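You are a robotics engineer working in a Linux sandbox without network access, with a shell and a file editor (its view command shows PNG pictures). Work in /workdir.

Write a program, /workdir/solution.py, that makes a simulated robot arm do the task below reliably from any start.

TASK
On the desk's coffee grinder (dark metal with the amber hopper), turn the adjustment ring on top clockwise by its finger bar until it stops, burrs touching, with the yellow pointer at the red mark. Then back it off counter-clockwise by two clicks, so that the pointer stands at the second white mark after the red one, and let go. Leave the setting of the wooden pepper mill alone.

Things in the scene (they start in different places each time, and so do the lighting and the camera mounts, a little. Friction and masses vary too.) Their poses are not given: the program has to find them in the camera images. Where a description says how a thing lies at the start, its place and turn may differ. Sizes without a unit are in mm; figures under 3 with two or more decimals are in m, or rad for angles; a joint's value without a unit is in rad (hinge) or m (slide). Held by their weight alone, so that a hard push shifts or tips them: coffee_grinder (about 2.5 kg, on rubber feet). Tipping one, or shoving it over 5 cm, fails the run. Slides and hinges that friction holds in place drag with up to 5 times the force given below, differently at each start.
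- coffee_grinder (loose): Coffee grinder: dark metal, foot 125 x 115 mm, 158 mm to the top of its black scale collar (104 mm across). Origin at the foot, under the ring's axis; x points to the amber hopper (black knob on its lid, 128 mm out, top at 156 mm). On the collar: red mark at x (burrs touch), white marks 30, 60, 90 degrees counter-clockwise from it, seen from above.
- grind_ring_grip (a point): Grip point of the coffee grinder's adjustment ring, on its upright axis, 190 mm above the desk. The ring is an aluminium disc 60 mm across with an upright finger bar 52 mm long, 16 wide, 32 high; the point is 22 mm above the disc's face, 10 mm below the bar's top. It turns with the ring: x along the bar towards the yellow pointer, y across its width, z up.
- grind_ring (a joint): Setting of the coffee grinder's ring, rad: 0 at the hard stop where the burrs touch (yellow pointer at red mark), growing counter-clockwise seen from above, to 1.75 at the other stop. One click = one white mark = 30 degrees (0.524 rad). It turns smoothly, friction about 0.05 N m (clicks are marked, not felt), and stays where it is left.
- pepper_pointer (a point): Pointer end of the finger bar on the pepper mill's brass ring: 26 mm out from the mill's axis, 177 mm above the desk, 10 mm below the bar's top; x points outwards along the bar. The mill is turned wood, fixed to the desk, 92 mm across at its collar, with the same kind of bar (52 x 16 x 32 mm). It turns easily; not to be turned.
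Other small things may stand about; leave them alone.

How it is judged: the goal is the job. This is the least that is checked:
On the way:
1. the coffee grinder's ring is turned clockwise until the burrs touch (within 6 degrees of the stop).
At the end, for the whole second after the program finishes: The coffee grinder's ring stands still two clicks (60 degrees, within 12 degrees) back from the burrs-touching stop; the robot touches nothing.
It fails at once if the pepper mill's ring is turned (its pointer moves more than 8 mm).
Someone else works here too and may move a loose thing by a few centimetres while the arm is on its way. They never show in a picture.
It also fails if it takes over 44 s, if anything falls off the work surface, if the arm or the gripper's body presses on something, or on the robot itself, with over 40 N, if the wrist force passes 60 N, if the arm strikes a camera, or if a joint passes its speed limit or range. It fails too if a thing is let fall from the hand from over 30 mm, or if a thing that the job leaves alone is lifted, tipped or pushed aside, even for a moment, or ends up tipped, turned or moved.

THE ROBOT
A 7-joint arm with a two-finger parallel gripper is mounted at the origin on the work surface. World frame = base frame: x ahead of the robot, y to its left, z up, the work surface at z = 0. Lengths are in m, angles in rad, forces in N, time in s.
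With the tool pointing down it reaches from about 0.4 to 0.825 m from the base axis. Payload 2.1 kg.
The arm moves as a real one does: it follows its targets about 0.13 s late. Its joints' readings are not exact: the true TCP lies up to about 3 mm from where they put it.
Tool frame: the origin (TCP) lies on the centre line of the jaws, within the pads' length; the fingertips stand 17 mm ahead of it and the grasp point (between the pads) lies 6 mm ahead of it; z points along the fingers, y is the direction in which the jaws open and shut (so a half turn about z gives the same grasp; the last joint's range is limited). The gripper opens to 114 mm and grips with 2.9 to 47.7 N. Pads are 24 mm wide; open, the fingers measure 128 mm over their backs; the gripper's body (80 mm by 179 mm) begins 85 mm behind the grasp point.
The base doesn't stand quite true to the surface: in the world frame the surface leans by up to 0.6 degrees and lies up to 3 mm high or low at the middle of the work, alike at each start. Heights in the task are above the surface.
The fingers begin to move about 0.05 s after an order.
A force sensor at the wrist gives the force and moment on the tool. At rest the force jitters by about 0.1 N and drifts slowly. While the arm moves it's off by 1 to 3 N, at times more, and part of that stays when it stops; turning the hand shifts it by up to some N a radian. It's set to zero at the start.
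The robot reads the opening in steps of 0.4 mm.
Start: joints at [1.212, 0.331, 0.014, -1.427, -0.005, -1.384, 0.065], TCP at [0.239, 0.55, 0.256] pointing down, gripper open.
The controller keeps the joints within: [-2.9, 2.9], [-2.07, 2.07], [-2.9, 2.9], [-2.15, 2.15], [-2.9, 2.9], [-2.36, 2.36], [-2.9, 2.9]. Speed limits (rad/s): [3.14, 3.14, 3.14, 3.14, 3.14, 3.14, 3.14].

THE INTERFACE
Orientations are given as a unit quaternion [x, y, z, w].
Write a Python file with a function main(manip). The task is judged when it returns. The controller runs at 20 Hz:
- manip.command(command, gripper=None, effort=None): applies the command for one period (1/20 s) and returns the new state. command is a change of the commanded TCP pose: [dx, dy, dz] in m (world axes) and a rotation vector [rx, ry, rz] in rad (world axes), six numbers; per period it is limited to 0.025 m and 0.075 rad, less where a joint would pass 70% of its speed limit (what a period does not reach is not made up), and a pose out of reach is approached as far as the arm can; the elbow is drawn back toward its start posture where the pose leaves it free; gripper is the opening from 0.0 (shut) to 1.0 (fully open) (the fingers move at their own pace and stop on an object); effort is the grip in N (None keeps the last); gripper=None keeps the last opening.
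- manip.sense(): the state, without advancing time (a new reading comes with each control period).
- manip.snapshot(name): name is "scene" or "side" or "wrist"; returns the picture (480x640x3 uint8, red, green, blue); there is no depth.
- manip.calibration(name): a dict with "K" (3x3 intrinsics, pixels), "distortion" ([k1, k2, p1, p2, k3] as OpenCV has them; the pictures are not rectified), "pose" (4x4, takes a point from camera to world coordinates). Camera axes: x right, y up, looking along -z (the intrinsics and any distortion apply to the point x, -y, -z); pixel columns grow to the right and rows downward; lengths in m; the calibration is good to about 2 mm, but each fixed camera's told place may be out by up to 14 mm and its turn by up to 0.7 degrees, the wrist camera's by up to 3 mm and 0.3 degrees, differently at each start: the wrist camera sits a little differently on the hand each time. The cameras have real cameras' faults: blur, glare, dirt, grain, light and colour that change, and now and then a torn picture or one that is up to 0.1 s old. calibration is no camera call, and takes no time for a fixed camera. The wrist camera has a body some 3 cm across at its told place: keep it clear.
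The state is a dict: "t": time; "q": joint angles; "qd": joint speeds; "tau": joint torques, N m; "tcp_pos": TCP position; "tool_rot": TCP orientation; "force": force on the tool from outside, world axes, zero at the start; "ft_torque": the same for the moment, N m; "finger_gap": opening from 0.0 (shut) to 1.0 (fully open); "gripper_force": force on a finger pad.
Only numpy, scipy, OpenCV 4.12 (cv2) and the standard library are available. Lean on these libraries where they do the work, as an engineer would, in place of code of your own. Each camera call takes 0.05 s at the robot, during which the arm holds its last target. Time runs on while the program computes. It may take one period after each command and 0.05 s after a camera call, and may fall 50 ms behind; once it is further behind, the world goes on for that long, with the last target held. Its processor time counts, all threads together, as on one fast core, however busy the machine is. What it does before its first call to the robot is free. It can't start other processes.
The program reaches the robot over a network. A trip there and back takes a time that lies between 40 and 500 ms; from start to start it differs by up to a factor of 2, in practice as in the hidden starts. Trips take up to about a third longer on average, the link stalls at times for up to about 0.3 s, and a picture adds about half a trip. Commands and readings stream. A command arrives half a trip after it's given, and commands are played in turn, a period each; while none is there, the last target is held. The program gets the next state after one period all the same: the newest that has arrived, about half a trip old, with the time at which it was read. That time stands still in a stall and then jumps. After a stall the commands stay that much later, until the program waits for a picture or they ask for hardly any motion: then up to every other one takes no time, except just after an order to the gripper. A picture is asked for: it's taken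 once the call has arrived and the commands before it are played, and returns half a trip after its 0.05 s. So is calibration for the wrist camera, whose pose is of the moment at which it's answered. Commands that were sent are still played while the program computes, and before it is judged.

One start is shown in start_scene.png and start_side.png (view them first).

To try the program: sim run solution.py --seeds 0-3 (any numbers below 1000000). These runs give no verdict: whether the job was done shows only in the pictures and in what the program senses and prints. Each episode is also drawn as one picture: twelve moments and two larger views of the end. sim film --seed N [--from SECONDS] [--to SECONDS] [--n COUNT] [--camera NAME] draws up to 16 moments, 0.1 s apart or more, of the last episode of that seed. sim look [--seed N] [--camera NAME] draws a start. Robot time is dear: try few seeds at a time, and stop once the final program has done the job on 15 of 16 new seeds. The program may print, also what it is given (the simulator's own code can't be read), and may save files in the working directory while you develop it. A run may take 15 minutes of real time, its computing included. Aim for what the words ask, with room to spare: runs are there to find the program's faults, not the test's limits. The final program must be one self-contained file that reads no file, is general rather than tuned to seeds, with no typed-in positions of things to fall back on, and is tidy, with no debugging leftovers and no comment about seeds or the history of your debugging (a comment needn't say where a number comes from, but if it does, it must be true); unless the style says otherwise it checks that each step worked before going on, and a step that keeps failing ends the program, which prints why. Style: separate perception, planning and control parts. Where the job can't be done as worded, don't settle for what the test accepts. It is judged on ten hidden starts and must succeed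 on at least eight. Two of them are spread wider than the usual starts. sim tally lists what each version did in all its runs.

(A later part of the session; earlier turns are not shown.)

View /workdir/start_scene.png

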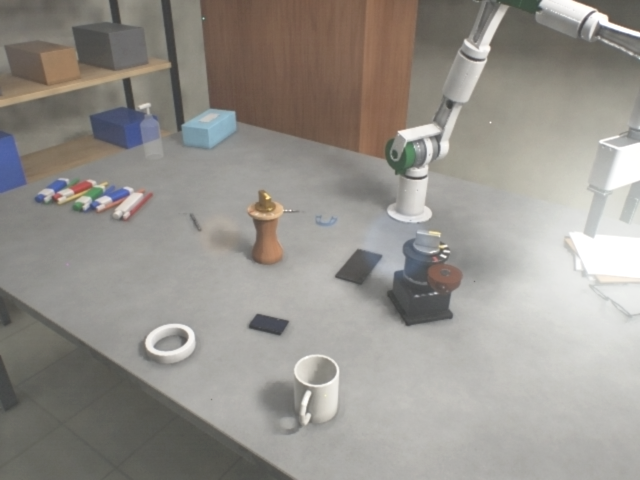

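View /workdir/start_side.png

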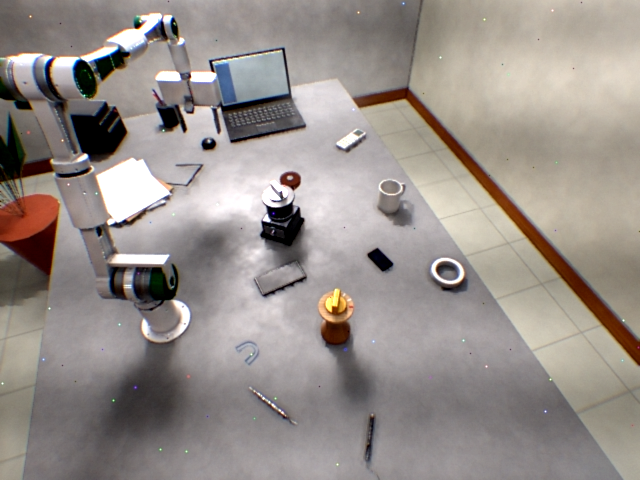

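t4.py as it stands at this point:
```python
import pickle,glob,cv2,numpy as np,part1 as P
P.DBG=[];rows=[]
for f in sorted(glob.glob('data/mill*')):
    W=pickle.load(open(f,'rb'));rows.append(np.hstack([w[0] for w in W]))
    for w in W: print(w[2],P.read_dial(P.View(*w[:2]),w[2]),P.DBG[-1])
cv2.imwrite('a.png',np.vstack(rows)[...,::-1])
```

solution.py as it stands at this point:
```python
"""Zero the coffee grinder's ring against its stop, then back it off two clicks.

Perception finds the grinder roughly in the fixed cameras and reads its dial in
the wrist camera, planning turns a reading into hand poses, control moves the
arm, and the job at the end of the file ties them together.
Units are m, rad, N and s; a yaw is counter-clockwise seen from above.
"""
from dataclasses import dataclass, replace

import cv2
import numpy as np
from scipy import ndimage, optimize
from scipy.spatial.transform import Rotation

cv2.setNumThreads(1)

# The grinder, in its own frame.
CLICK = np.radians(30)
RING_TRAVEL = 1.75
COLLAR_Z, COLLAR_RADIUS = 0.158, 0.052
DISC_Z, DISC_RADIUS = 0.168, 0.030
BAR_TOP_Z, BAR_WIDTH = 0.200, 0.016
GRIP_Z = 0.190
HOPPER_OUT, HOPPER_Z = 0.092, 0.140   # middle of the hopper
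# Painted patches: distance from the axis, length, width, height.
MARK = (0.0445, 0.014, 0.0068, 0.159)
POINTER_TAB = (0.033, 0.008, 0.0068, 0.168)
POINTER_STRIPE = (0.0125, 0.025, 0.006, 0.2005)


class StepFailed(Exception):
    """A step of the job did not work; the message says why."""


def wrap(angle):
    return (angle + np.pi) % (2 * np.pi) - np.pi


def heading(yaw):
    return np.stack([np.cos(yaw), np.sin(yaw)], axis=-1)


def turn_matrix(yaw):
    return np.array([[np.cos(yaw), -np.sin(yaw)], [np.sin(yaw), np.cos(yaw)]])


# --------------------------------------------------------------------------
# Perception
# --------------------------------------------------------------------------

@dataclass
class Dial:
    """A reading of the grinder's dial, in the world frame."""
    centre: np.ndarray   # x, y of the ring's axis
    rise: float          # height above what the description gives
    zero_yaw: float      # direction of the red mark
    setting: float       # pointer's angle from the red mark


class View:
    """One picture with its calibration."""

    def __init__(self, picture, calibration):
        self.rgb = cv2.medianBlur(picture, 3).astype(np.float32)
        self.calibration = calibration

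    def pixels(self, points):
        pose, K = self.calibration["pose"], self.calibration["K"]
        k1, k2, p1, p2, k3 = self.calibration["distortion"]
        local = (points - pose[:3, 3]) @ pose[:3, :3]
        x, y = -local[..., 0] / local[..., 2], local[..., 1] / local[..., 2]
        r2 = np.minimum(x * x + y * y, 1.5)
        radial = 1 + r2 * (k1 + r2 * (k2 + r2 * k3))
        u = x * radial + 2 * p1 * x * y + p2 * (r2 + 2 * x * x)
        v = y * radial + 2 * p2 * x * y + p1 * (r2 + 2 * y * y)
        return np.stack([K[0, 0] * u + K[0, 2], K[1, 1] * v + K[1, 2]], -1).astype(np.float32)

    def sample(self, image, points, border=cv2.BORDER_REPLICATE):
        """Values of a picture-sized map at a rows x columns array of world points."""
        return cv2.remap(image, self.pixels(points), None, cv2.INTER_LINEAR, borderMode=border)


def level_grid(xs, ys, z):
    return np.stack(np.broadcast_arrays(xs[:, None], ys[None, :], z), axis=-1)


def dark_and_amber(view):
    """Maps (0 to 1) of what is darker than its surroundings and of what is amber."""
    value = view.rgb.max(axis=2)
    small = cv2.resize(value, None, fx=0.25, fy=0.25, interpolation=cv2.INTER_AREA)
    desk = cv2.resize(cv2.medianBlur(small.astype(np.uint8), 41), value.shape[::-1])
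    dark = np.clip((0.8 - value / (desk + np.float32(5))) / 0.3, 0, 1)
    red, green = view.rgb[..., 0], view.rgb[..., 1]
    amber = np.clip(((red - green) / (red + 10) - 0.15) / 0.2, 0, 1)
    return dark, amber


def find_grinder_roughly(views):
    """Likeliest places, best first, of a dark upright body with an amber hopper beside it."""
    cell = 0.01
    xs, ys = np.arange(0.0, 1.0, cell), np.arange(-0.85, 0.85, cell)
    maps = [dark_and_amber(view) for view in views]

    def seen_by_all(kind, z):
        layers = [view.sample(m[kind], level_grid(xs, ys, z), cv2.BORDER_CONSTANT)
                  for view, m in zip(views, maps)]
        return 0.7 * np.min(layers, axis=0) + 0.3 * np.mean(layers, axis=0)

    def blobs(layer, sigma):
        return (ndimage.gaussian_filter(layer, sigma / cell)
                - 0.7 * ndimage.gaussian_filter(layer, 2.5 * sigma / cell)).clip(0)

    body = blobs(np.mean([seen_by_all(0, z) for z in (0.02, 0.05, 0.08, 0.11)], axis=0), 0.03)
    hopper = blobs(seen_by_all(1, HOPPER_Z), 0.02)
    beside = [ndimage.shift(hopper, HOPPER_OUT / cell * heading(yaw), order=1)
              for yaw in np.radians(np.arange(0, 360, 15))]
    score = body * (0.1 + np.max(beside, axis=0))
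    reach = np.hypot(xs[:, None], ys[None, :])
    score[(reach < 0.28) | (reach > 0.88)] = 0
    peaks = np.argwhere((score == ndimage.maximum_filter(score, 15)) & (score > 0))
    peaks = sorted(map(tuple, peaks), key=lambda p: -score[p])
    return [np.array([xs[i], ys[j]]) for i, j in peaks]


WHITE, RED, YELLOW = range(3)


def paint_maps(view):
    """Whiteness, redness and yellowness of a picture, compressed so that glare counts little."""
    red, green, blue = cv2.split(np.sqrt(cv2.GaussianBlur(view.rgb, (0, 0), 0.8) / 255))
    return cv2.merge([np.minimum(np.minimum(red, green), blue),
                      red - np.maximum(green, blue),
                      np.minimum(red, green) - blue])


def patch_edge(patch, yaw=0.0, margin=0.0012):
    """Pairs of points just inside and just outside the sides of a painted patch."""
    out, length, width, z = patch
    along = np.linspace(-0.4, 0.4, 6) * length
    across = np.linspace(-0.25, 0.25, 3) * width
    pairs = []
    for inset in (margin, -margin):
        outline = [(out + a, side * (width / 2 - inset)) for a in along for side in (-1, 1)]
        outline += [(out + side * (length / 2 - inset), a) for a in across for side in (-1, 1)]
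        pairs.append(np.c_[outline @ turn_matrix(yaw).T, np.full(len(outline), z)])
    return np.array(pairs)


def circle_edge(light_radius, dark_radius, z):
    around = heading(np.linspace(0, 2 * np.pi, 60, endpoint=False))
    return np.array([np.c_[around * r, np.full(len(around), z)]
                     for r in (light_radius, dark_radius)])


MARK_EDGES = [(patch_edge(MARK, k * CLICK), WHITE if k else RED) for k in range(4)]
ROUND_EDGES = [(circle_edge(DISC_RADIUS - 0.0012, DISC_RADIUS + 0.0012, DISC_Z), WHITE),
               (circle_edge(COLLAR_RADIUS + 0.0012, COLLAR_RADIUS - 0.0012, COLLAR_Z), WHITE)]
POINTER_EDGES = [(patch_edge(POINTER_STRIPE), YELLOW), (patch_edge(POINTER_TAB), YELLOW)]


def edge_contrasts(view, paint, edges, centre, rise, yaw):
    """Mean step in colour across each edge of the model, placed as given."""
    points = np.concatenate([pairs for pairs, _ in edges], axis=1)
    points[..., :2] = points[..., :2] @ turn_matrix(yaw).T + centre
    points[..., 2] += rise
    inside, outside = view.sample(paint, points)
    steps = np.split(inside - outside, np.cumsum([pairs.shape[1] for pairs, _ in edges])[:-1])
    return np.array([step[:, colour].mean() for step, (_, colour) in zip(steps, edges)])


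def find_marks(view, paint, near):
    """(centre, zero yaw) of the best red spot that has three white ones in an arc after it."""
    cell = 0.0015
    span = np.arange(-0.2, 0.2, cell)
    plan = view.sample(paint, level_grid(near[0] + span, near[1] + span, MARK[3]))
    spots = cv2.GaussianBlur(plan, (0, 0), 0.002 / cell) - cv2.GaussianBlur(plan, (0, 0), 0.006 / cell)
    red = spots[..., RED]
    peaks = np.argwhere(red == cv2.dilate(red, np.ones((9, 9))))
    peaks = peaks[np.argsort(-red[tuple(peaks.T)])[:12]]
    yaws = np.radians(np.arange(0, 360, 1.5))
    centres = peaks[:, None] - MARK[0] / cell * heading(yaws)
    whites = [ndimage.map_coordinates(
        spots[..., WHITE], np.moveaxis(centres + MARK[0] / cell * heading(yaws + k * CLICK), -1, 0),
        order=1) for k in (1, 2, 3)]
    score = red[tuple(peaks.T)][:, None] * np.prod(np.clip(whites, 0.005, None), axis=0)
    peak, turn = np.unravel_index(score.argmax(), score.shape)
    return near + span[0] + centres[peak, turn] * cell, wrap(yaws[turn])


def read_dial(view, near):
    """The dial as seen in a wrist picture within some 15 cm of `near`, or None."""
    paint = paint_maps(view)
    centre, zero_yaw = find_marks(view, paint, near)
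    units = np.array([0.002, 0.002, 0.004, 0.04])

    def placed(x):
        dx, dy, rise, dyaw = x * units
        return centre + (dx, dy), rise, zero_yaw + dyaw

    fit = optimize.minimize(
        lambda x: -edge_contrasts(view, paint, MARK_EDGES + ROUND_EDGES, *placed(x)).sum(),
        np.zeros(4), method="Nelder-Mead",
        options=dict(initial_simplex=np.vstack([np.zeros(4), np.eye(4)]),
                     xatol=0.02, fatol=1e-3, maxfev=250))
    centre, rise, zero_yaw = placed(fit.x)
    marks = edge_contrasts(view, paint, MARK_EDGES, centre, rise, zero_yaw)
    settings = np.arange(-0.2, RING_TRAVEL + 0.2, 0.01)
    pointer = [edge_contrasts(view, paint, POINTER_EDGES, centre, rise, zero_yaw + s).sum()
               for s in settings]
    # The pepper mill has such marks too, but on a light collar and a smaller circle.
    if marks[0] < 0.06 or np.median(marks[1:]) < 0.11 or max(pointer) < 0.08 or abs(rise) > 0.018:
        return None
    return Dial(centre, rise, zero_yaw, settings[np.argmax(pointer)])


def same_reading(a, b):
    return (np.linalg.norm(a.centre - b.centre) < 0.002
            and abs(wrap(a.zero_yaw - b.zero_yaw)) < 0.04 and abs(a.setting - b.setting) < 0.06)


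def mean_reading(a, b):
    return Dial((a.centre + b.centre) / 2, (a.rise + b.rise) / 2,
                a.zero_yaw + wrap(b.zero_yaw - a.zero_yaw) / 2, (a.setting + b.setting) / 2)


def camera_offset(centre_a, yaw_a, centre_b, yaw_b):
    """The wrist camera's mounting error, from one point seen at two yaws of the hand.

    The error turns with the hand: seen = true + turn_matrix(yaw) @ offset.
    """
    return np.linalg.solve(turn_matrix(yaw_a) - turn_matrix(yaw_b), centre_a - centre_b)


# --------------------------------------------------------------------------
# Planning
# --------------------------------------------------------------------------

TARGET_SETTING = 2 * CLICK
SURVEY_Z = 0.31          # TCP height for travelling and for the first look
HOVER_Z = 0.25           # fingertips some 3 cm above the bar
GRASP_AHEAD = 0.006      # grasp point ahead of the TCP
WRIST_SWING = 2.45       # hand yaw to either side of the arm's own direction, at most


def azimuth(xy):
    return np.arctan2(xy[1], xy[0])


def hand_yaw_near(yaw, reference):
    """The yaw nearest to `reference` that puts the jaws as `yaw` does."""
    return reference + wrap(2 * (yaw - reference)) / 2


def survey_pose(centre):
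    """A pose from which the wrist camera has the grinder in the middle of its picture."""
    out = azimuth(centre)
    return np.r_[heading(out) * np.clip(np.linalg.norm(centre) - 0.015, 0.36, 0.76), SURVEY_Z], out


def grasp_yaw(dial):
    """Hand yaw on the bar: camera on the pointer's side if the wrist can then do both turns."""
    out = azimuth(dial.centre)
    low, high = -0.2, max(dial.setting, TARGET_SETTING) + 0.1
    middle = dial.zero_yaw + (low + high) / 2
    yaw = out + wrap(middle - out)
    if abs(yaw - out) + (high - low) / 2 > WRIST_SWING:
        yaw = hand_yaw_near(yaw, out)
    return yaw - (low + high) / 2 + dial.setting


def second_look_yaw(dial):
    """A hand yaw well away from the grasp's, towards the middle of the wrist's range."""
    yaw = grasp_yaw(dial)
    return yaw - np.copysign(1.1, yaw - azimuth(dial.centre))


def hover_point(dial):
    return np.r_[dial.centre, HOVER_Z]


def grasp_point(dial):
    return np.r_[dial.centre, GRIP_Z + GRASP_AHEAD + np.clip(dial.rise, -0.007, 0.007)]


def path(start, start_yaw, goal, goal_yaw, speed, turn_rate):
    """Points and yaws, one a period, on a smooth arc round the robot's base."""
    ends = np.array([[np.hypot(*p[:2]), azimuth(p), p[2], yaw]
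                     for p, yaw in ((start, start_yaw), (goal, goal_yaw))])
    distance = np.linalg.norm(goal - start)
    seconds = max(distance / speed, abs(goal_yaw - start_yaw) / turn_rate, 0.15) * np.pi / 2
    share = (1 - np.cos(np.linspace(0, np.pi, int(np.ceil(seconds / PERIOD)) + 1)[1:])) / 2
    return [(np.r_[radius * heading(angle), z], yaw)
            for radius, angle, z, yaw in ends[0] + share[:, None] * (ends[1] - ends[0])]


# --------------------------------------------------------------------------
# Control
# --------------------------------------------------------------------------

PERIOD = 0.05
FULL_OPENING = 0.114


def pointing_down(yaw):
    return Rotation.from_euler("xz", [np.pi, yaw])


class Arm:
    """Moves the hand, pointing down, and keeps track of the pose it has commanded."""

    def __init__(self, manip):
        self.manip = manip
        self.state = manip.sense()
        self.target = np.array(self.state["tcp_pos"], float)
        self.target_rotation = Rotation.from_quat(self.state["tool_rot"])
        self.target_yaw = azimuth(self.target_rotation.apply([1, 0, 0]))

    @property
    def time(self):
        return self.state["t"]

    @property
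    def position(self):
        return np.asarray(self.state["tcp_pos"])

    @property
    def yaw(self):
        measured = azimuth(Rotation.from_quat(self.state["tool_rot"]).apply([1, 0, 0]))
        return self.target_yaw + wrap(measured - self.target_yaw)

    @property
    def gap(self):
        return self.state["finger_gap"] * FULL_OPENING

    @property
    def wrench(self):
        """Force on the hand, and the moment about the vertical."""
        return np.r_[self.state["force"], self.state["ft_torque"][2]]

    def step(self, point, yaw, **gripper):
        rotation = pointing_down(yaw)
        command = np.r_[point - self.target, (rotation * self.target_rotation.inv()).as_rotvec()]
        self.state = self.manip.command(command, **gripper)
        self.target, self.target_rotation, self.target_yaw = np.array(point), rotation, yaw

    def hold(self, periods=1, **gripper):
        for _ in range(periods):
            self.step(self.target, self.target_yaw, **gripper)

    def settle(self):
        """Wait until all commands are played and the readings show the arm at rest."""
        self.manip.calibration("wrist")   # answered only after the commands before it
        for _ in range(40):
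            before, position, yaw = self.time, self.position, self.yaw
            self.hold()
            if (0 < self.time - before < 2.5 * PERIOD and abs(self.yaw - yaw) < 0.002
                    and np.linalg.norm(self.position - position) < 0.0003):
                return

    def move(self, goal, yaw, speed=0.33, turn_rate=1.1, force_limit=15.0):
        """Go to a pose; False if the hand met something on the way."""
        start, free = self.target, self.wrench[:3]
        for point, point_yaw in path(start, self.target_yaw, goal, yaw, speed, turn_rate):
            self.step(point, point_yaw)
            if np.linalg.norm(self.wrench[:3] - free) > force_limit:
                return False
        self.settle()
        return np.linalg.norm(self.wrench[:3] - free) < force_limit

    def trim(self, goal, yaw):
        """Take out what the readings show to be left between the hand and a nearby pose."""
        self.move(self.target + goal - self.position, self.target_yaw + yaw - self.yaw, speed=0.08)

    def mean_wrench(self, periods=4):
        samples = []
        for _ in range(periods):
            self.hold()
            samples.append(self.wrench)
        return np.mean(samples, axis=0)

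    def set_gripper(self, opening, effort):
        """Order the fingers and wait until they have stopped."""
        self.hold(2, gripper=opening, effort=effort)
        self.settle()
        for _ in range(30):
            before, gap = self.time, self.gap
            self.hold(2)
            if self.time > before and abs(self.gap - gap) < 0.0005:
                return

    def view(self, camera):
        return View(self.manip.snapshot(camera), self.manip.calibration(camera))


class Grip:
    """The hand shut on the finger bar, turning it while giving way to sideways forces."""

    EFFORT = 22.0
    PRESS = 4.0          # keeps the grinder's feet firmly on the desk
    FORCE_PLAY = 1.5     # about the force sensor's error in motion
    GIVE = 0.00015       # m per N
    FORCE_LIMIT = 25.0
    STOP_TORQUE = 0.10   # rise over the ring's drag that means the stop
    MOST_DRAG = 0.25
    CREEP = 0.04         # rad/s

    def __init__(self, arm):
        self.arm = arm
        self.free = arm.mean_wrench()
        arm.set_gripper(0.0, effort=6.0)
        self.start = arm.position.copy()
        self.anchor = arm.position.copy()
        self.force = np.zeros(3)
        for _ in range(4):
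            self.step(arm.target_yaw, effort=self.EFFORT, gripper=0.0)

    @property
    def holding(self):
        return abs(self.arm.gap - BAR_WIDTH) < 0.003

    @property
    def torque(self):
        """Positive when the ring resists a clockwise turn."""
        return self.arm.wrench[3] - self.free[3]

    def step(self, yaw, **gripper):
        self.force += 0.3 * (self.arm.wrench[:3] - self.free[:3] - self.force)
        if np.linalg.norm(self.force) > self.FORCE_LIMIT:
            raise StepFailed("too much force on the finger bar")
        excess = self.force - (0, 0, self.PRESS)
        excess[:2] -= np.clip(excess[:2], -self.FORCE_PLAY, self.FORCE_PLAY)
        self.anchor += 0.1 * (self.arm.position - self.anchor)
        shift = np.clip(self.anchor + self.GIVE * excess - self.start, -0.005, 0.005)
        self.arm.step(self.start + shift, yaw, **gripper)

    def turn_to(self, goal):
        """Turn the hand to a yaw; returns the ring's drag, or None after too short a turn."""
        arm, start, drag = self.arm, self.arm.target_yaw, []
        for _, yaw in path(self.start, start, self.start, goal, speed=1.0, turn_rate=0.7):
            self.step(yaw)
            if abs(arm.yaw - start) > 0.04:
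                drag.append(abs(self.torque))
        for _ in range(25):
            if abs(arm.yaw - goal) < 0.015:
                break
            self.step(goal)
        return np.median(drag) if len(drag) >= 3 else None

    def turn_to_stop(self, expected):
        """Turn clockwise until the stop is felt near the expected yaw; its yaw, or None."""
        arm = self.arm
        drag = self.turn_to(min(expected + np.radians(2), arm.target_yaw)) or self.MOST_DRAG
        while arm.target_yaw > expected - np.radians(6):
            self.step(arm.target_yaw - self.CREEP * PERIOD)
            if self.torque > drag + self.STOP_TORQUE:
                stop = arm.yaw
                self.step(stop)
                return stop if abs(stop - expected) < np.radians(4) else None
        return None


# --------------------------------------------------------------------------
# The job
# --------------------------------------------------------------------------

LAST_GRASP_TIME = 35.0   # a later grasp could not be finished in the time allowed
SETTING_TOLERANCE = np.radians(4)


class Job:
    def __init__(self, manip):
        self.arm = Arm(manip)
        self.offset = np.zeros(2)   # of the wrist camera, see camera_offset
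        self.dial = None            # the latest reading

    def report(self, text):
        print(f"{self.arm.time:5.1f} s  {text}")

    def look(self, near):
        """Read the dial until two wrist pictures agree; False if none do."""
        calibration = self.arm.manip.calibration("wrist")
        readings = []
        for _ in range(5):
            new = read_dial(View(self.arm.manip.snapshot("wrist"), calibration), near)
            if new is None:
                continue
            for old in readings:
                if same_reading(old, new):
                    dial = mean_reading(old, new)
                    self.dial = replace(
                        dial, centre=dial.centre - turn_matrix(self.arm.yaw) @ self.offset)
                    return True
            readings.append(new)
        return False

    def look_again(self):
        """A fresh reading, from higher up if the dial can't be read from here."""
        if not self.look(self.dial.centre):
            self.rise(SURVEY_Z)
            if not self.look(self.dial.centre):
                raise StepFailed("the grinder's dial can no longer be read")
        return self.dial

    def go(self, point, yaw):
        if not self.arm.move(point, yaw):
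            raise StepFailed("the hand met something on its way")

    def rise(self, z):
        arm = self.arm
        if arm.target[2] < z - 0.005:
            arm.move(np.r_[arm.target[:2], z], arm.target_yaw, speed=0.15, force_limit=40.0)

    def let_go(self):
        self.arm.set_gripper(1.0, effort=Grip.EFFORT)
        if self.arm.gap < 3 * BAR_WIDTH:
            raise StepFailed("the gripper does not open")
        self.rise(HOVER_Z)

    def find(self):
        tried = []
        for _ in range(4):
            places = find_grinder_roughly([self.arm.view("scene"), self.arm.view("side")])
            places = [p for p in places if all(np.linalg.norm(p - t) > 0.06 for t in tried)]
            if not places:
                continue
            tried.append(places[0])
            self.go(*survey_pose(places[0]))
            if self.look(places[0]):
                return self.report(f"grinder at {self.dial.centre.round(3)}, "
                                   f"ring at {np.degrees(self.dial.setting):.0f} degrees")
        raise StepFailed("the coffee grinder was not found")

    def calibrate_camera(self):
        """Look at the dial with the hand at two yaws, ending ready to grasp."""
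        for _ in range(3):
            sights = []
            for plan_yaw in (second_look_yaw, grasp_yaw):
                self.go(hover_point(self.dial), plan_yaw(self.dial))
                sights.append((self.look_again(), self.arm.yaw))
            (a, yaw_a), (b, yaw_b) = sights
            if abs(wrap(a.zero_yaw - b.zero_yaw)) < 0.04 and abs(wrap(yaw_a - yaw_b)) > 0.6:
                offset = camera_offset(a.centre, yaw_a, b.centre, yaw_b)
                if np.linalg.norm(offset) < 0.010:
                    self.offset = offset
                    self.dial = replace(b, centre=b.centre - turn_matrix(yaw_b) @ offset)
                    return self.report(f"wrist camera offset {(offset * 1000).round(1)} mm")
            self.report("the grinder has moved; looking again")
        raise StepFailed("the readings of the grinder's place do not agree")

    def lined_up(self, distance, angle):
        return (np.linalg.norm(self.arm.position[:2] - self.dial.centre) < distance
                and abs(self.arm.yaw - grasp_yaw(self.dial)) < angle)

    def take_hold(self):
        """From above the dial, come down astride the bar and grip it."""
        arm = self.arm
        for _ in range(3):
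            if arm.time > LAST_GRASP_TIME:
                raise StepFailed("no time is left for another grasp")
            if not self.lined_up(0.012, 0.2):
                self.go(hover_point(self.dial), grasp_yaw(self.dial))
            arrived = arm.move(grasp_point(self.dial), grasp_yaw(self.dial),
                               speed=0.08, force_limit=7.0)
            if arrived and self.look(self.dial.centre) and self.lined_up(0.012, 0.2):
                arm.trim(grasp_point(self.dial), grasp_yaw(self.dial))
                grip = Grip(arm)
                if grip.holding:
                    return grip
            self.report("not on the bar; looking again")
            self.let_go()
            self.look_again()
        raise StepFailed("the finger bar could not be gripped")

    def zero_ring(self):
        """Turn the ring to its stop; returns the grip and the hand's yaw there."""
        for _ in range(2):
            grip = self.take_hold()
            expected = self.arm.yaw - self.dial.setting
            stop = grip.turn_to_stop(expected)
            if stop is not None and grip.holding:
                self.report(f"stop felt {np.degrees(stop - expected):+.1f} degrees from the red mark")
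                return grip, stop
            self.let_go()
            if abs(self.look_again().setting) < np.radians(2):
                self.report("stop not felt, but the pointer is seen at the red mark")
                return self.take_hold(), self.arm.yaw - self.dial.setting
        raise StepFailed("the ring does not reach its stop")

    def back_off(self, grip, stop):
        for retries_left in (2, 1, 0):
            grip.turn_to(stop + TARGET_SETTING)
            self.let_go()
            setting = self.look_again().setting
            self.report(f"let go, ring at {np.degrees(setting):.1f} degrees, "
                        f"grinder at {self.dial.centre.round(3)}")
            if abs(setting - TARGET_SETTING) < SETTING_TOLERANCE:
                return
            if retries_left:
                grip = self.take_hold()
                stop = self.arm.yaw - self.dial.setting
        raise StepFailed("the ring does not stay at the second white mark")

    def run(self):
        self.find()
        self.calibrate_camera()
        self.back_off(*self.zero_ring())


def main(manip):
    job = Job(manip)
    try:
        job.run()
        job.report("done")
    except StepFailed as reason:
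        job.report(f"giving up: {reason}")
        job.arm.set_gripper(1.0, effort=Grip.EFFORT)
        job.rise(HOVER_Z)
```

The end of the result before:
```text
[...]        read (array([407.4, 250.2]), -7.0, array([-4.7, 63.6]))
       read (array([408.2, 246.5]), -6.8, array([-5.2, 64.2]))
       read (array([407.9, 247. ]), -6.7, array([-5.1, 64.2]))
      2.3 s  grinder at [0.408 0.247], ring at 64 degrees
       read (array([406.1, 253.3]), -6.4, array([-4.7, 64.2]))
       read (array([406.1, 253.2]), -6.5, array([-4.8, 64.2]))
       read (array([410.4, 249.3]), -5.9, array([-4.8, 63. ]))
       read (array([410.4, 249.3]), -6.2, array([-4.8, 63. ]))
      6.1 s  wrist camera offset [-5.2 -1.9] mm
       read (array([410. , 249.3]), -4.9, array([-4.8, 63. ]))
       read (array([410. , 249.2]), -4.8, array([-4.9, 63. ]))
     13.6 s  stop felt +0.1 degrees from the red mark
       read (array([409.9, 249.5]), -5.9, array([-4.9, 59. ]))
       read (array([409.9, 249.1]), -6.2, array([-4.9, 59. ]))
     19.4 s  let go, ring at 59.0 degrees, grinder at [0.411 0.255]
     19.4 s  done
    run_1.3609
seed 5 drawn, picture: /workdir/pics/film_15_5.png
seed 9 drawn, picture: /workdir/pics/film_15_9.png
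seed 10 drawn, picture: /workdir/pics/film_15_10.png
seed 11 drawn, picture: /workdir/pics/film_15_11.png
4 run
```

```bash
cd /workdir; cat > t5.py <<'E'
import pickle,glob,numpy as np,sys
np.set_printoptions(precision=2,suppress=True,linewidth=200)
for f in sys.argv[1:]:
    L=pickle.load(open(f,'rb'))[0].copy();L[:,1:3]*=57.3;L[:,3:6]*=1000;L[:,10]*=1000
    print(f,'maxT',L[:,9].max());k=L[:,9].argmax()
    print(L[sorted(set(range(0,len(L),10))|set(range(k-6,k+6,2)))])
E
python3 t5.py data/run_1.3706.pkl data/run_1.3703.pkl data/run_1.3609.pkl
```

View /workdir/pics/film_15_10.png

```text
data/run_1.3706.pkl maxT 0.4474445800143937
[[ 11.12  53.98  53.65  -0.01  -0.01  -0.     0.57   0.13  -0.49  -0.11  15.98]
 [ 11.62  51.58  53.87   0.     0.02  -0.02   0.83   0.1   -0.28   0.01  15.98]
 [ 12.11  40.53  45.85   0.02  -0.18  -0.12   0.55   2.85   3.69   0.14  15.98]
 [ 12.62  23.07  30.16   0.03  -0.15  -0.12   0.07   2.62   3.49   0.14  15.98]
 [ 13.12   3.46  11.3    0.04  -0.12  -0.11   0.35   2.74   3.77   0.13  15.98]
 [ 13.61 -13.53  -3.96   0.09  -0.09  -0.13   0.47   2.25   3.44   0.13  15.98]
 [ 14.12 -23.76 -18.7    0.13  -0.08  -0.14   0.57   2.98   3.78   0.14  15.98]
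 [ 14.62 -25.65 -25.25   0.17  -0.09  -0.19   0.24   3.8    5.17   0.1   15.98]
 [ 15.11 -26.79 -26.1    0.3   -0.03  -0.19  -1.24   3.31   5.61   0.12  15.98]
 [ 15.62 -27.94 -27.26   0.28  -0.09  -0.15  -1.63   3.75   3.89   0.12  15.98]
 [ 15.87 -28.51 -27.75   0.26  -0.15  -0.15  -1.42   4.6    3.55   0.21  15.98]
 [ 15.97 -27.81 -27.88   0.26  -0.13  -0.13  -1.84   4.53   3.66   0.31  15.98]
 [ 16.06 -27.54 -27.97   0.24  -0.12  -0.16  -1.73   4.6    3.69   0.38  15.98]
 [ 16.11 -27.21 -28.04   0.25  -0.13  -0.14  -1.55   4.29   3.38   0.44  15.98]
 [ 16.16 -26.74 -28.06   0.26  -0.13  -0.14  -1.83   4.61   3.52   0.45  15.98]
 [ 16.26 -25.43 -27.94   0.24  -0.13  -0.14  -1.64   4.69   3.58   0.25  15.98]
 [ 16.37 -23.62 -27.67   0.26  -0.16  -0.14  -1.73   4.99   3.7    0.01  15.98]
 [ 16.62 -17.18 -25.12   0.26  -0.19  -0.13  -2.17   5.53   4.    -0.11  15.98]
 [ 17.12   1.19 -10.77   0.22  -0.22  -0.12  -2.52   5.64   3.49  -0.11  15.98]
 [ 17.61  19.99   8.42   0.16  -0.23  -0.11  -2.78   4.86   2.6   -0.12  15.98]
 [ 18.11  31.13  24.82   0.17  -0.31  -0.09  -2.64   5.16   3.76  -0.13  15.98]
 [ 18.62  32.2   31.17   0.17  -0.29  -0.09  -2.45   5.15   3.49  -0.12  15.98]
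 [ 19.12  32.2   31.27   0.09  -0.39  -0.06  -1.68   5.52   1.88  -0.12  15.98]]
data/run_1.3703.pkl maxT 0.4512006703921292
[[ 12.54  94.42  94.08  -0.01  -0.01   0.     1.    -0.29  -3.09  -0.1   15.98]
 [ 13.05  90.8   94.33   0.09  -0.04  -0.06  -0.34   0.64  -1.45  -0.13  15.98]
 [ 13.54  75.48  86.15   0.16  -0.1   -0.07  -0.22   1.81  -0.31   0.19  15.98]
 [ 14.05  56.34  67.82   0.3   -0.12  -0.11  -0.16   1.51  -0.2    0.21  15.98]
 [ 14.55  44.08  50.46   0.41  -0.17  -0.11   0.27   1.42  -0.38   0.2   15.98]
 [ 15.05  42.65  43.09   0.49  -0.26  -0.12  -1.5    2.2    1.09   0.2   15.98]
 [ 15.55  41.5   42.22   0.79  -0.36  -0.19  -5.25   3.58   5.45   0.19  15.98]
 [ 16.    40.47  41.23   0.82  -0.36  -0.17  -5.28   3.66   4.35   0.23  15.98]
 [ 16.04  40.36  41.18   0.83  -0.36  -0.16  -5.36   3.35   4.22   0.27  15.98]
 [ 16.09  40.24  41.12   0.83  -0.37  -0.17  -5.45   3.51   4.39   0.31  15.98]
 [ 16.2   41.19  40.96   0.84  -0.33  -0.15  -5.72   3.41   4.3    0.38  15.98]
 [ 16.29  41.72  40.86   0.85  -0.34  -0.15  -5.83   3.4    4.54   0.45  15.98]
 [ 16.39  42.78  40.88   0.8   -0.37  -0.16  -5.39   3.61   4.49   0.33  15.98]
 [ 16.5   44.34  41.07   0.79  -0.41  -0.17  -5.53   3.58   4.33   0.08  15.98]
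 [ 16.54  45.31  41.19   0.78  -0.41  -0.17  -5.19   3.41   4.3   -0.    15.98]
 [ 17.04  60.34  49.36   0.68  -0.4   -0.15  -5.31   3.2    3.66  -0.2   15.98]
 [ 17.55  80.01  67.44   0.61  -0.36  -0.12  -4.59   3.52   4.67  -0.21  15.98]
 [ 18.04  95.86  86.16   0.48  -0.34  -0.13  -4.27   3.67   4.27  -0.2   15.98]
 [ 18.54 101.12  98.3    0.4   -0.34  -0.1   -4.95   4.51   4.28  -0.19  15.98]
 [ 19.05 101.12 100.17   0.28  -0.33  -0.09  -3.78   4.68   3.48  -0.2   15.98]]
data/run_1.3609.pkl maxT 0.4855147734157439
[[ 9.7  58.23 57.89 -0.02 -0.03  0.    1.5   0.1  -1.9  -0.07 15.98]
 [10.21 55.19 57.95  0.09 -0.08 -0.01 -0.13  0.18 -1.71  0.   15.98]
 [10.71 41.75 47.57  0.06 -0.2   0.01 -0.74  2.39 -2.97  0.21 15.98]
 [11.21 22.67 29.69 -0.05 -0.3   0.    1.3   2.64 -1.44  0.22 15.98]
 [11.7   5.54 11.42 -0.03 -0.26  0.01  1.75  2.88 -2.5   0.21 15.98]
 [12.21 -2.84 -0.83 -0.02 -0.27  0.01  0.87  3.38 -2.07  0.21 15.98]
 [12.71 -3.89 -3.47  0.12 -0.23 -0.03 -0.48  4.26  0.45  0.21 15.98]
 [13.11 -5.04 -4.42  0.2  -0.26 -0.09 -2.32  5.13  3.66  0.21 15.98]
 [13.4  -5.5  -4.88  0.26 -0.24 -0.09 -2.97  5.41  4.32  0.24 15.98]
 [13.51 -5.73 -4.99  0.26 -0.21 -0.1  -3.34  5.13  4.82  0.33 15.98]
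 [13.61 -4.92 -5.1   0.27 -0.21 -0.1  -3.47  5.06  4.96  0.42 15.98]
 [13.7  -4.39 -5.18  0.27 -0.21 -0.1  -3.42  4.75  4.44  0.49 15.98]
 [13.81 -3.33 -5.11  0.28 -0.21 -0.07 -3.69  4.89  2.11  0.35 15.98]
 [13.9  -1.77 -4.98  0.32 -0.27 -0.04 -3.22  5.17  1.43  0.12 15.98]
 [14.21  5.64 -1.92  0.32 -0.36 -0.05 -3.74  5.24  2.6  -0.2  15.98]
 [14.7  24.01 12.71  0.3  -0.36 -0.04 -4.03  6.89  3.45 -0.22 15.98]
 [15.11 42.81 28.71  0.28 -0.39 -0.05 -2.87  5.24  2.55 -0.22 15.98]
 [15.71 53.95 46.77  0.32 -0.43 -0.04 -3.25  5.33  3.25 -0.22 15.98]
 [16.21 55.01 53.65  0.32 -0.47 -0.04 -2.88  5.25  2.55 -0.22 15.98]
 [16.71 55.01 53.82  0.3  -0.5  -0.02 -2.82  5.97  1.69 -0.22 15.98]]
```

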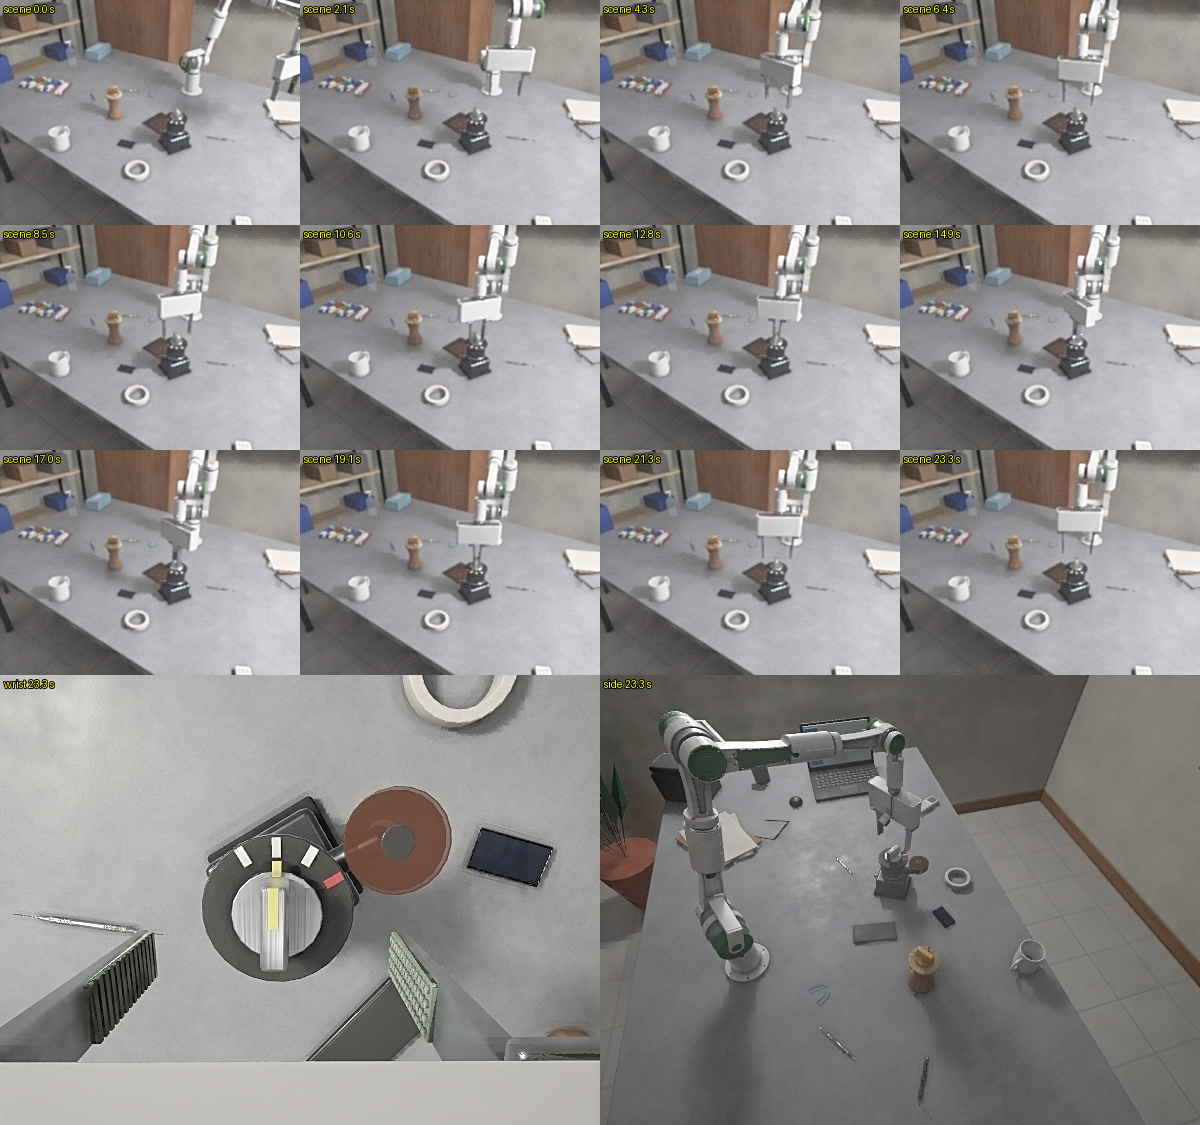

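```bash
cd /workdir; python3 - <<'E'
s=open('solution.py').read()
def rep(a,b):
    global s
    assert s.count(a)==1,a
    s=s.replace(a,b)
a=s.index("    def trim(");b=s.index("    def mean_wrench")
s=s[:a]+'''    def resync(self):
        """At rest and free: correct the record of the commanded pose from the readings."""
        gap = self.position - self.target
        if np.linalg.norm(gap) > 0.004 or abs(self.yaw - self.target_yaw) > 0.03:
            # The controller has dropped motion that it could not reach.
            self.target, self.target_yaw = self.position.copy(), self.yaw
            self.target_rotation = Rotation.from_quat(self.state["tool_rot"])
        else:
            self.target = self.target + gap / 2

'''+s[b:]
rep("""        return np.linalg.norm(self.wrench[:3] - free) < force_limit
""","""        if np.linalg.norm(self.wrench[:3] - free) > force_limit:
            return False
        self.resync()
        return True
""")
rep("arm.trim(grasp_point(self.dial), grasp_yaw(self.dial))","arm.move(grasp_point(self.dial), grasp_yaw(self.dial), speed=0.08)")
rep("    GIVE = 0.00015       # m per N\n","    GIVE = np.array([0.00025, 0.00025, 0.00015])   # m per N\n")
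rep("abs(arm.yaw - goal) < 0.015","abs(arm.yaw - goal) < 0.025")
open('solution.py','w').write(s)
E
rm data/run_*; cat solution.py dbg.py > dev.py; sim run dev.py --seeds 12-15 | grep -v '   read (' ; cat > t6.py <<'E'
import pickle,glob,numpy as np
for f in sorted(glob.glob('data/run_*')):
    L=pickle.load(open(f,'rb'))[0];F=np.hypot(L[:,6],L[:,7])
    print(f,'T %.2f drag %.2f lat med %.1f max %.1f  z %.1f..%.1f'%(L[:,9].max(),np.median(abs(L[:,9])),np.median(F),F.max(),L[:,8].min(),L[:,8].max()))
E
python3 t6.py
```

```text
seed 12: ran (22.2 s, 0.05 s of it while the program computed)
  peaks (forces smoothed over 0.04 s; joint_speed as a share of its limit): {'wrist_N': 6.37, 'joint_speed': 0.32}
  printed:
       rough [array([ 0.59, -0.25]), array([0.4, 0.2])]
      5.0 s  grinder at [ 0.599 -0.23 ], ring at 76 degrees
      8.5 s  wrist camera offset [-1.3 -0.6] mm
     16.2 s  stop felt -0.0 degrees from the red mark
     20.6 s  let go, ring at 59.6 degrees, grinder at [ 0.599 -0.231]
     20.6 s  done
    run_1.3726
seed 13: ran (21.93 s, 0.06 s of it while the program computed)
  peaks (forces smoothed over 0.04 s; joint_speed as a share of its limit): {'wrist_N': 6.19, 'joint_speed': 0.34}
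  printed:
       rough [array([ 0.48, -0.06]), array([0.55, 0.16])]
      3.6 s  grinder at [ 0.492 -0.029], ring at 83 degrees
      7.1 s  wrist camera offset [-2.3 -2.6] mm
     15.6 s  stop felt -0.1 degrees from the red mark
     20.3 s  let go, ring at 60.2 degrees, grinder at [ 0.494 -0.028]
     20.3 s  done
    run_1.3879
seed 14: ran (22.45 s, 0.05 s of it while the program computed)
  peaks (forces smoothed over 0.04 s; joint_speed as a share of its limit): {'wrist_N': 5.54, 'joint_speed': 0.33}
  printed:
       rough [array([ 0.64, -0.27]), array([0.57, 0.07])]
      5.1 s  grinder at [ 0.637 -0.252], ring at 60 degrees
      9.0 s  wrist camera offset [-3.9 -1.6] mm
     16.0 s  stop felt +0.1 degrees from the red mark
     20.9 s  let go, ring at 60.2 degrees, grinder at [ 0.64  -0.252]
     20.9 s  done
    run_1.3841
seed 15: ran (21.76 s, 0.06 s of it while the program computed)
  peaks (forces smoothed over 0.04 s; joint_speed as a share of its limit): {'wrist_N': 5.64, 'joint_speed': 0.33}
  printed:
       rough [array([0.57, 0.13]), array([ 0.47, -0.29])]
      3.0 s  grinder at [0.572 0.164], ring at 82 degrees
      6.9 s  wrist camera offset [-2.8  2.2] mm
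     15.6 s  stop felt -0.1 degrees from the red mark
     20.1 s  let go, ring at 59.6 degrees, grinder at [0.576 0.162]
     20.1 s  done
    run_1.3670
seed 12 drawn, picture: /workdir/pics/film_19_12.png
seed 13 drawn, picture: /workdir/pics/film_19_13.png
seed 14 drawn, picture: /workdir/pics/film_19_14.png
seed 15 drawn, picture: /workdir/pics/film_19_15.png
4 run
data/run_1.3670.pkl T 0.47 drag 0.13 lat med 1.4 max 3.6  z -0.4..6.3
data/run_1.3726.pkl T 0.47 drag 0.23 lat med 0.9 max 2.3  z -0.8..6.1
data/run_1.3841.pkl T 0.29 drag 0.08 lat med 0.8 max 1.9  z -0.6..5.6
data/run_1.3879.pkl T 0.57 drag 0.16 lat med 1.7 max 4.1  z -3.1..5.8
```

```bash
cd /workdir; cat solution.py dbg.py > devA.py; cat >> devA.py <<'E'
_g=grasp_yaw
def grasp_yaw(d):
    y=_g(d);return y-np.copysign(np.pi,y-azimuth(d.centre))
_c=Job.calibrate_camera
def _cc(self):
    _c(self);self.dial=replace(self.dial,centre=self.dial.centre+[.025,-.02],zero_yaw=self.dial.zero_yaw+.15)
Job.calibrate_camera=_cc
E
cat solution.py dbg.py > devB.py; cat >> devB.py <<'E'
_t=Grip.turn_to_stop
def _tt(self,e):
    _t(self,e);return None
Grip.turn_to_stop=_tt
_b=Job.back_off
Job.back_off=lambda self,g,s:_b(self,g,s-.2)
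E
sim run devA.py --seeds 9; sim run devB.py --seeds 16 | grep -v '   read ('
cat > t7.py <<'E'
import pickle,glob,numpy as np,cv2,solution as S
rng=np.random.default_rng(0)
W=[w for f in glob.glob('data/run_*') for w in pickle.load(open(f,'rb'))[1][::2] if w[3]]
def glare(i):
    y,x=np.mgrid[:480,:640];c=rng.uniform([230,130],[380,280]);g=np.exp(-((x-c[0])**2+(y-c[1])**2)/2/90**2)[...,None]*.65
    return i*(1-g)+255*g
T=dict(dark=lambda i:i*.25+rng.normal(0,4,i.shape),bright=lambda i:i*2.,blur=lambda i:cv2.GaussianBlur(i,(0,0),2.5),noise=lambda i:i+rng.normal(0,20,i.shape),
 warm=lambda i:i*[1.2,.95,.65],cold=lambda i:i*[.7,1,1.25],glare=glare)
for n,t in T.items():
    E=[];miss=0
    for im,c,near,d in W:
        r=S.read_dial(S.View(np.clip(t(im.astype(np.float32)),0,255).astype(np.uint8),c),near)
        if r is None:miss+=1
        else:E.append([np.linalg.norm(r.centre-d['centre'])*1e3,abs(r.rise-d['rise'])*1e3,abs(S.wrap(r.zero_yaw-d['zero_yaw']))*57,abs(r.setting-d['setting'])*57])
    print(n,miss,len(W),np.max(E,0).round(1) if E else None)
E
python3 t7.py
```

```text
seed 9: ran (27.02 s, 0.05 s of it while the program computed)
  peaks (forces smoothed over 0.04 s; joint_speed as a share of its limit): {'wrist_N': 5.66, 'joint_speed': 0.34}
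  printed:
       rough [array([ 0.61, -0.14]), array([ 0.71, -0.01])]
       read (array([ 610.3, -143.6]), -2.0, array([41.2, 53.3]))
       read (array([ 610.8, -143.2]), -2.5, array([41. , 53.3]))
      4.5 s  grinder at [ 0.611 -0.143], ring at 53 degrees
       read (array([ 609.3, -142.9]), -1.8, array([41.1, 52.1]))
       read (array([ 609.3, -142.9]), -2.4, array([41.2, 52.1]))
       read (array([ 610.5, -140. ]), -0.5, array([41.2, 49.8]))
       read (array([ 610.2, -139.8]), -0.6, array([41.1, 50.4]))
      8.1 s  wrist camera offset [-2.4 -1.8] mm
       read (array([ 609.7, -140. ]), 0.2, array([41.3, 61.3]))
       read (array([ 609.7, -140. ]), 0.8, array([41.3, 61.3]))
     10.5 s  not on the bar; looking again
       read (array([ 609.7, -140.2]), -0.5, array([41.4, 57.9]))
       read (array([ 609.7, -140.1]), -0.7, array([41.3, 57.9]))
       read (array([ 610.2, -140.1]), 0.4, array([41.2, 52.1]))
       read (array([ 610.2, -140.1]), 0.5, array([41.2, 52.1]))
     20.8 s  stop felt -0.6 degrees from the red mark
       read (array([ 610.3, -140.3]), -0.4, array([41.2, 57.9]))
       read (array([ 610.2, -140.1]), -1.0, array([41.3, 57.9]))
     25.3 s  let go, ring at 57.9 degrees, grinder at [ 0.612 -0.142]
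     25.3 s  done
    run_1.3703
seed 9 drawn, picture: /workdir/pics/film_20_9.png
1 run
seed 16: ran (33.43 s)
  peaks (forces smoothed over 0.04 s; joint_speed as a share of its limit): {'wrist_N': 6.47, 'joint_speed': 0.33}
  printed:
       rough [array([ 0.63, -0.27]), array([0.53, 0.13])]
      4.8 s  grinder at [ 0.608 -0.258], ring at 72 degrees
      8.4 s  wrist camera offset [-4.5 -0.7] mm
     18.1 s  stop not felt, but the pointer is seen at the red mark
     25.6 s  let go, ring at 48.1 degrees, grinder at [ 0.612 -0.26 ]
     31.8 s  let go, ring at 59.6 degrees, grinder at [ 0.612 -0.26 ]
     31.8 s  done
    run_1.3944
seed 16 drawn, picture: /workdir/pics/film_21_16.png
1 run
dark 3 36 [ 0.3  1.3  0.1 15.4]
bright 6 36 [0.3 1.2 0.1 2.3]
blur 3 36 [0.7 2.7 0.2 1.1]
noise 0 36 [0.4 1.6 0.2 1.1]
warm 0 36 [0.3 1.4 0.1 0.6]
cold 0 36 [0.4 1.6 0.1 0.6]
glare 2 36 [ 0.7  1.9  0.2 16. ]
```

```bash
cd /workdir; cat > t8.py <<'E'
import pickle,glob,numpy as np,cv2,solution as S
W=pickle.load(open('data/run_1.3703.pkl','rb'))[1][::2]
out=[]
for im,c,near,d in W[1:7]:
    v=S.View(im,c);z=cv2.resize(im,None,fx=3,fy=3,interpolation=cv2.INTER_CUBIC)
    for patch in (S.POINTER_STRIPE,S.POINTER_TAB):
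        p=S.patch_edge(patch,margin=0)[0];p[:,:2]=p[:,:2]@S.turn_matrix(d['zero_yaw']+np.radians(53.3)).T+d['centre'];p[:,2]+=d['rise']
        for u in (v.pixels(p)+.5)*3-.5:cv2.circle(z,tuple(map(int,u)),2,(0,0,255),-1)
    x,y=(v.pixels(np.r_[d['centre'],.17][None])[0]*3).astype(int);out.append(z[y-300:y+300,x-300:x+300])
cv2.imwrite('a.png',np.vstack([np.hstack(out[:3]),np.hstack(out[3:])])[...,::-1])
E
python3 t8.py
```

View /workdir/a.png

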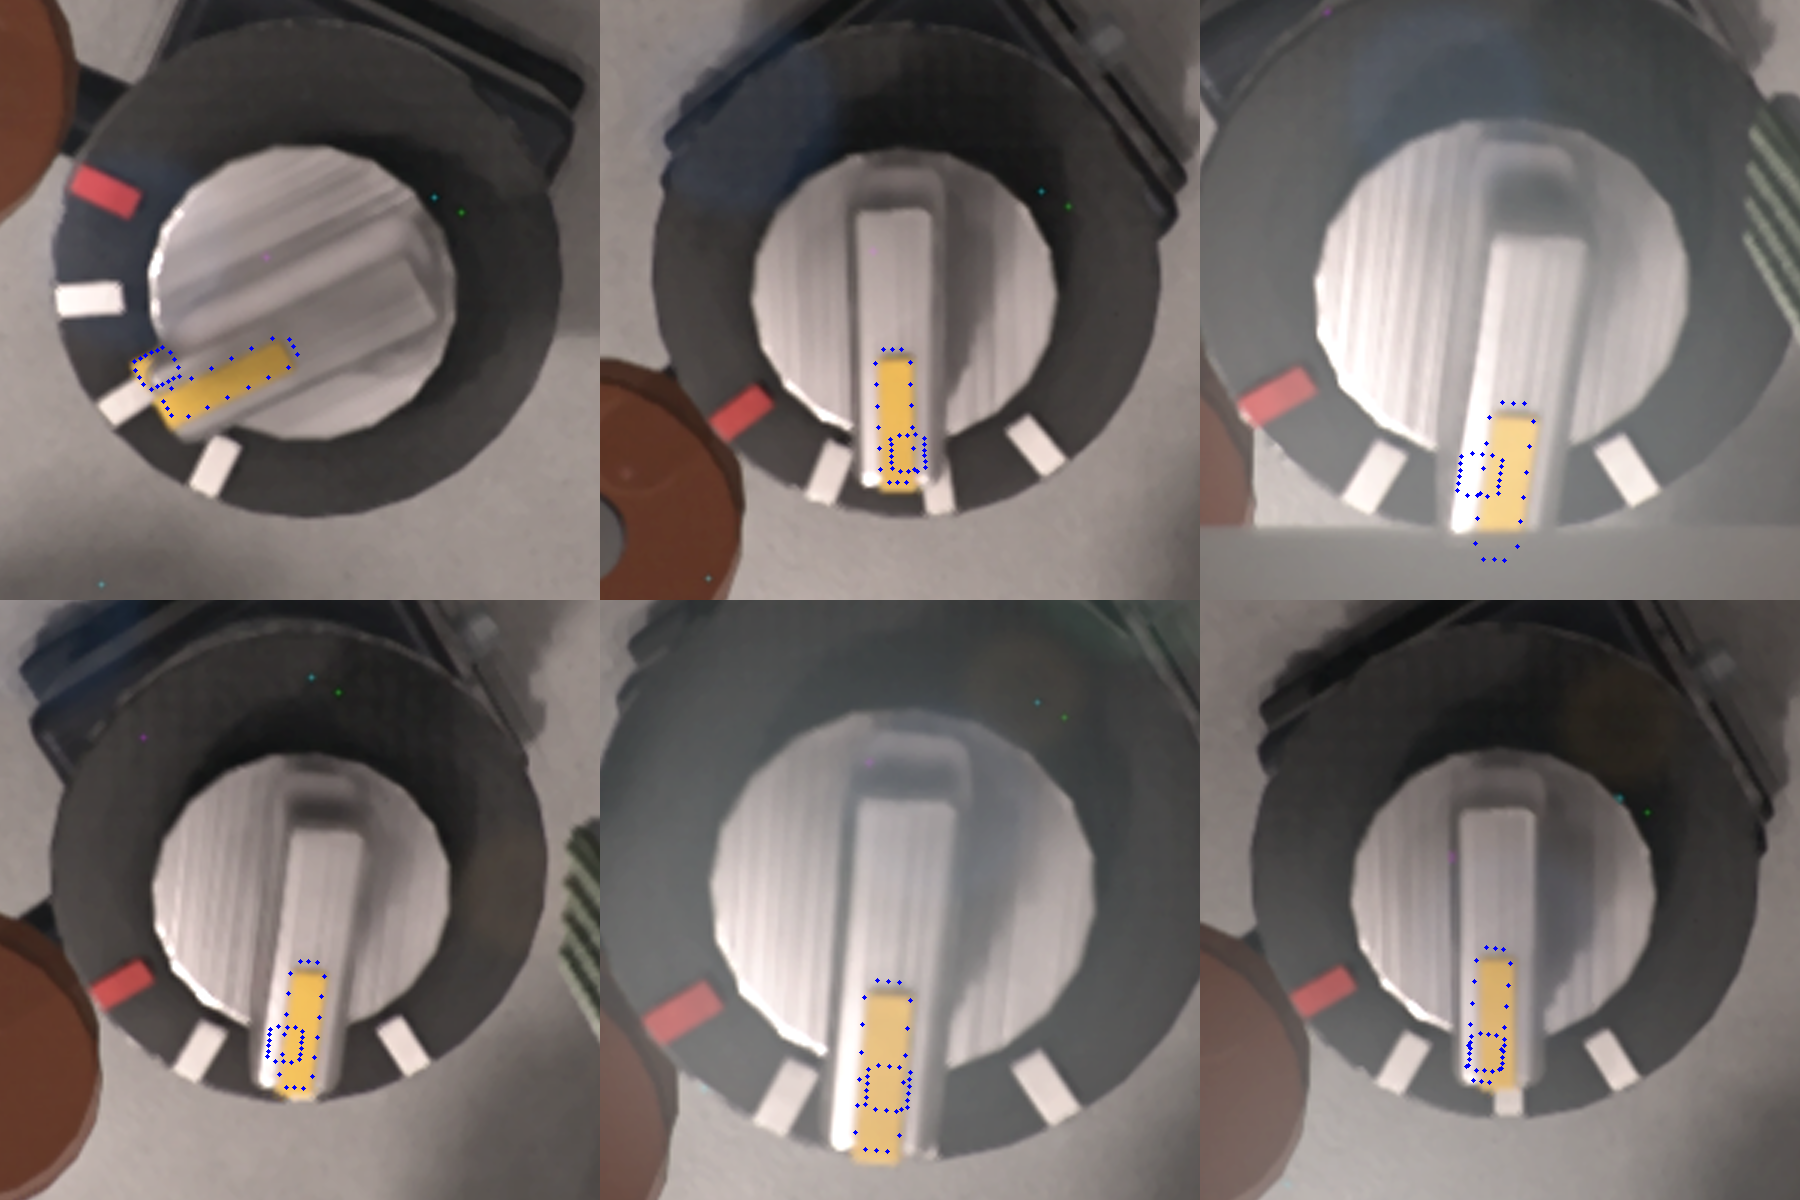

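```bash
cd /workdir; python3 - <<'E'
s=open('solution.py').read()
def rep(a,b):
    global s
    assert s.count(a)==1,a
    s=s.replace(a,b)
rep("""    pointer = [edge_contrasts(view, paint, POINTER_EDGES, centre, rise, zero_yaw + s).sum()
               for s in settings]
""","""    pointer = [pointer_contrast(view, paint, centre, rise, zero_yaw + s) for s in settings]
""")
rep("""def find_marks(""",'''def pointer_contrast(view, paint, centre, rise, yaw):
    """How well the pointer fits a yaw. Seen from behind, the bar hides the tab."""
    stripe, tab = edge_contrasts(view, paint, POINTER_EDGES, centre, rise, yaw)
    in_front = (view.calibration["pose"][:2, 3] - centre) @ heading(yaw)
    return stripe + np.clip(in_front / 0.02, 0, 1) * min(tab, stripe)


def find_marks(''')
open('solution.py','w').write(s)
E
cat > t9.py <<'E'
import pickle,glob,numpy as np,solution as S
from scipy import optimize
W=[w for f in glob.glob('data/run_*') for w in pickle.load(open(f,'rb'))[1][::2] if w[3]]
V=[]
for im,c,n,d in W:
    v=S.View(im,c);V.append((v,S.paint_maps(v),S.read_dial(v,n)))
f=lambda x:-np.mean([S.edge_contrasts(v,p,[(S.patch_edge(np.array(x)/1000,margin=.0007),2)],d.centre,d.rise,d.zero_yaw+d.setting)[0] for v,p,d in V if d])
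x0=np.array([13,25,6,201.]);print(optimize.minimize(f,x0,method='Nelder-Mead',options=dict(initial_simplex=np.vstack([x0,x0+np.eye(4)]))).x)
for fn in sorted(glob.glob('data/run_*')):
    print([round(float(np.degrees(S.read_dial(S.View(w[0],w[1]),w[2]).setting)),1) for w in pickle.load(open(fn,'rb'))[1][::2]])
E
python3 t9.py
```

```text
[ 13.2713442   24.12498868   5.86836727 202.13947418]
[82.5, 81.9, 81.9, 81.9, 59.6]
Traceback (most recent call last):
  File "/workdir/t9.py", line 10, in <module>
    print([round(float(np.degrees(S.read_dial(S.View(w[0],w[1]),w[2]).setting)),1) for w in pickle.load(open(fn,'rb'))[1][::2]])
                                  ^^^^^^^^^^^^^^^^^^^^^^^^^^^^^^^^^^^^^^^^^^^
AttributeError: 'NoneType' object has no attribute 'setting'
```

```bash
cd /workdir; sed -i 's/^POINTER_STRIPE = .*/POINTER_STRIPE = (0.0133, 0.024, 0.006, 0.202)/; s/max(pointer) < 0.08/max(pointer) < 0.035/' solution.py
cat > t9.py <<'E'
import pickle,glob,numpy as np,solution as S
for fn in sorted(glob.glob('data/run_*')):
    o=[]
    for w in pickle.load(open(fn,'rb'))[1][::2]:
        v=S.View(w[0],w[1]);d=S.read_dial(v,w[2])
        o.append(d and '%.1f(%.2f)'%(np.degrees(d.setting),S.pointer_contrast(v,S.paint_maps(v),d.centre,d.rise,d.zero_yaw+d.setting)))
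    print(*o)
for f in sorted(glob.glob('data/mill*')):
    for w in pickle.load(open(f,'rb')): print(S.read_dial(S.View(*w[:2]),w[2]))
E
python3 t9.py; sed -i 's/^def glare/W=[(a,b,c,S.read_dial(S.View(a,b),c).__dict__) for a,b,c,d in W]\ndef glare/' t7.py; python3 t7.py
```

```text
81.4(0.24) 81.9(0.47) 81.9(0.47) 81.9(0.55) 59.6(0.49)
53.9(0.20) 53.3(0.18) 53.9(0.20) 53.9(0.09) 53.3(0.21) 53.9(0.14) 60.2(0.14)
75.1(0.22) 75.6(0.42) 75.6(0.45) 75.6(0.51) 59.6(0.45)
60.2(0.22) 60.7(0.46) 60.2(0.46) 60.2(0.50) 60.2(0.46)
83.1(0.22) 83.1(0.45) 82.5(0.45) 82.5(0.51) 60.2(0.46)
72.8(0.23) 72.8(0.48) 72.8(0.49) 72.8(0.54) 0.0(0.48) 0.0(0.51) 48.1(0.45) 48.1(0.52) 59.6(0.49)
None
None
Dial(centre=array([ 0.49243092, -0.05907793]), rise=np.float64(-0.0011934639163059778), zero_yaw=np.float64(-0.03774032187013823), setting=np.float64(0.9400000000000011))
None
None
None
dark 3 36 [0.3 1.2 0.2 0.6]
bright 5 36 [0.3 1.  0.1 1.7]
blur 3 36 [0.7 2.7 0.3 1.1]
noise 0 36 [0.4 0.9 0.2 1.1]
warm 0 36 [0.3 1.1 0.2 0.6]
cold 0 36 [0.4 1.6 0.2 0.6]
glare 2 36 [0.7 2.  0.4 0.6]
```

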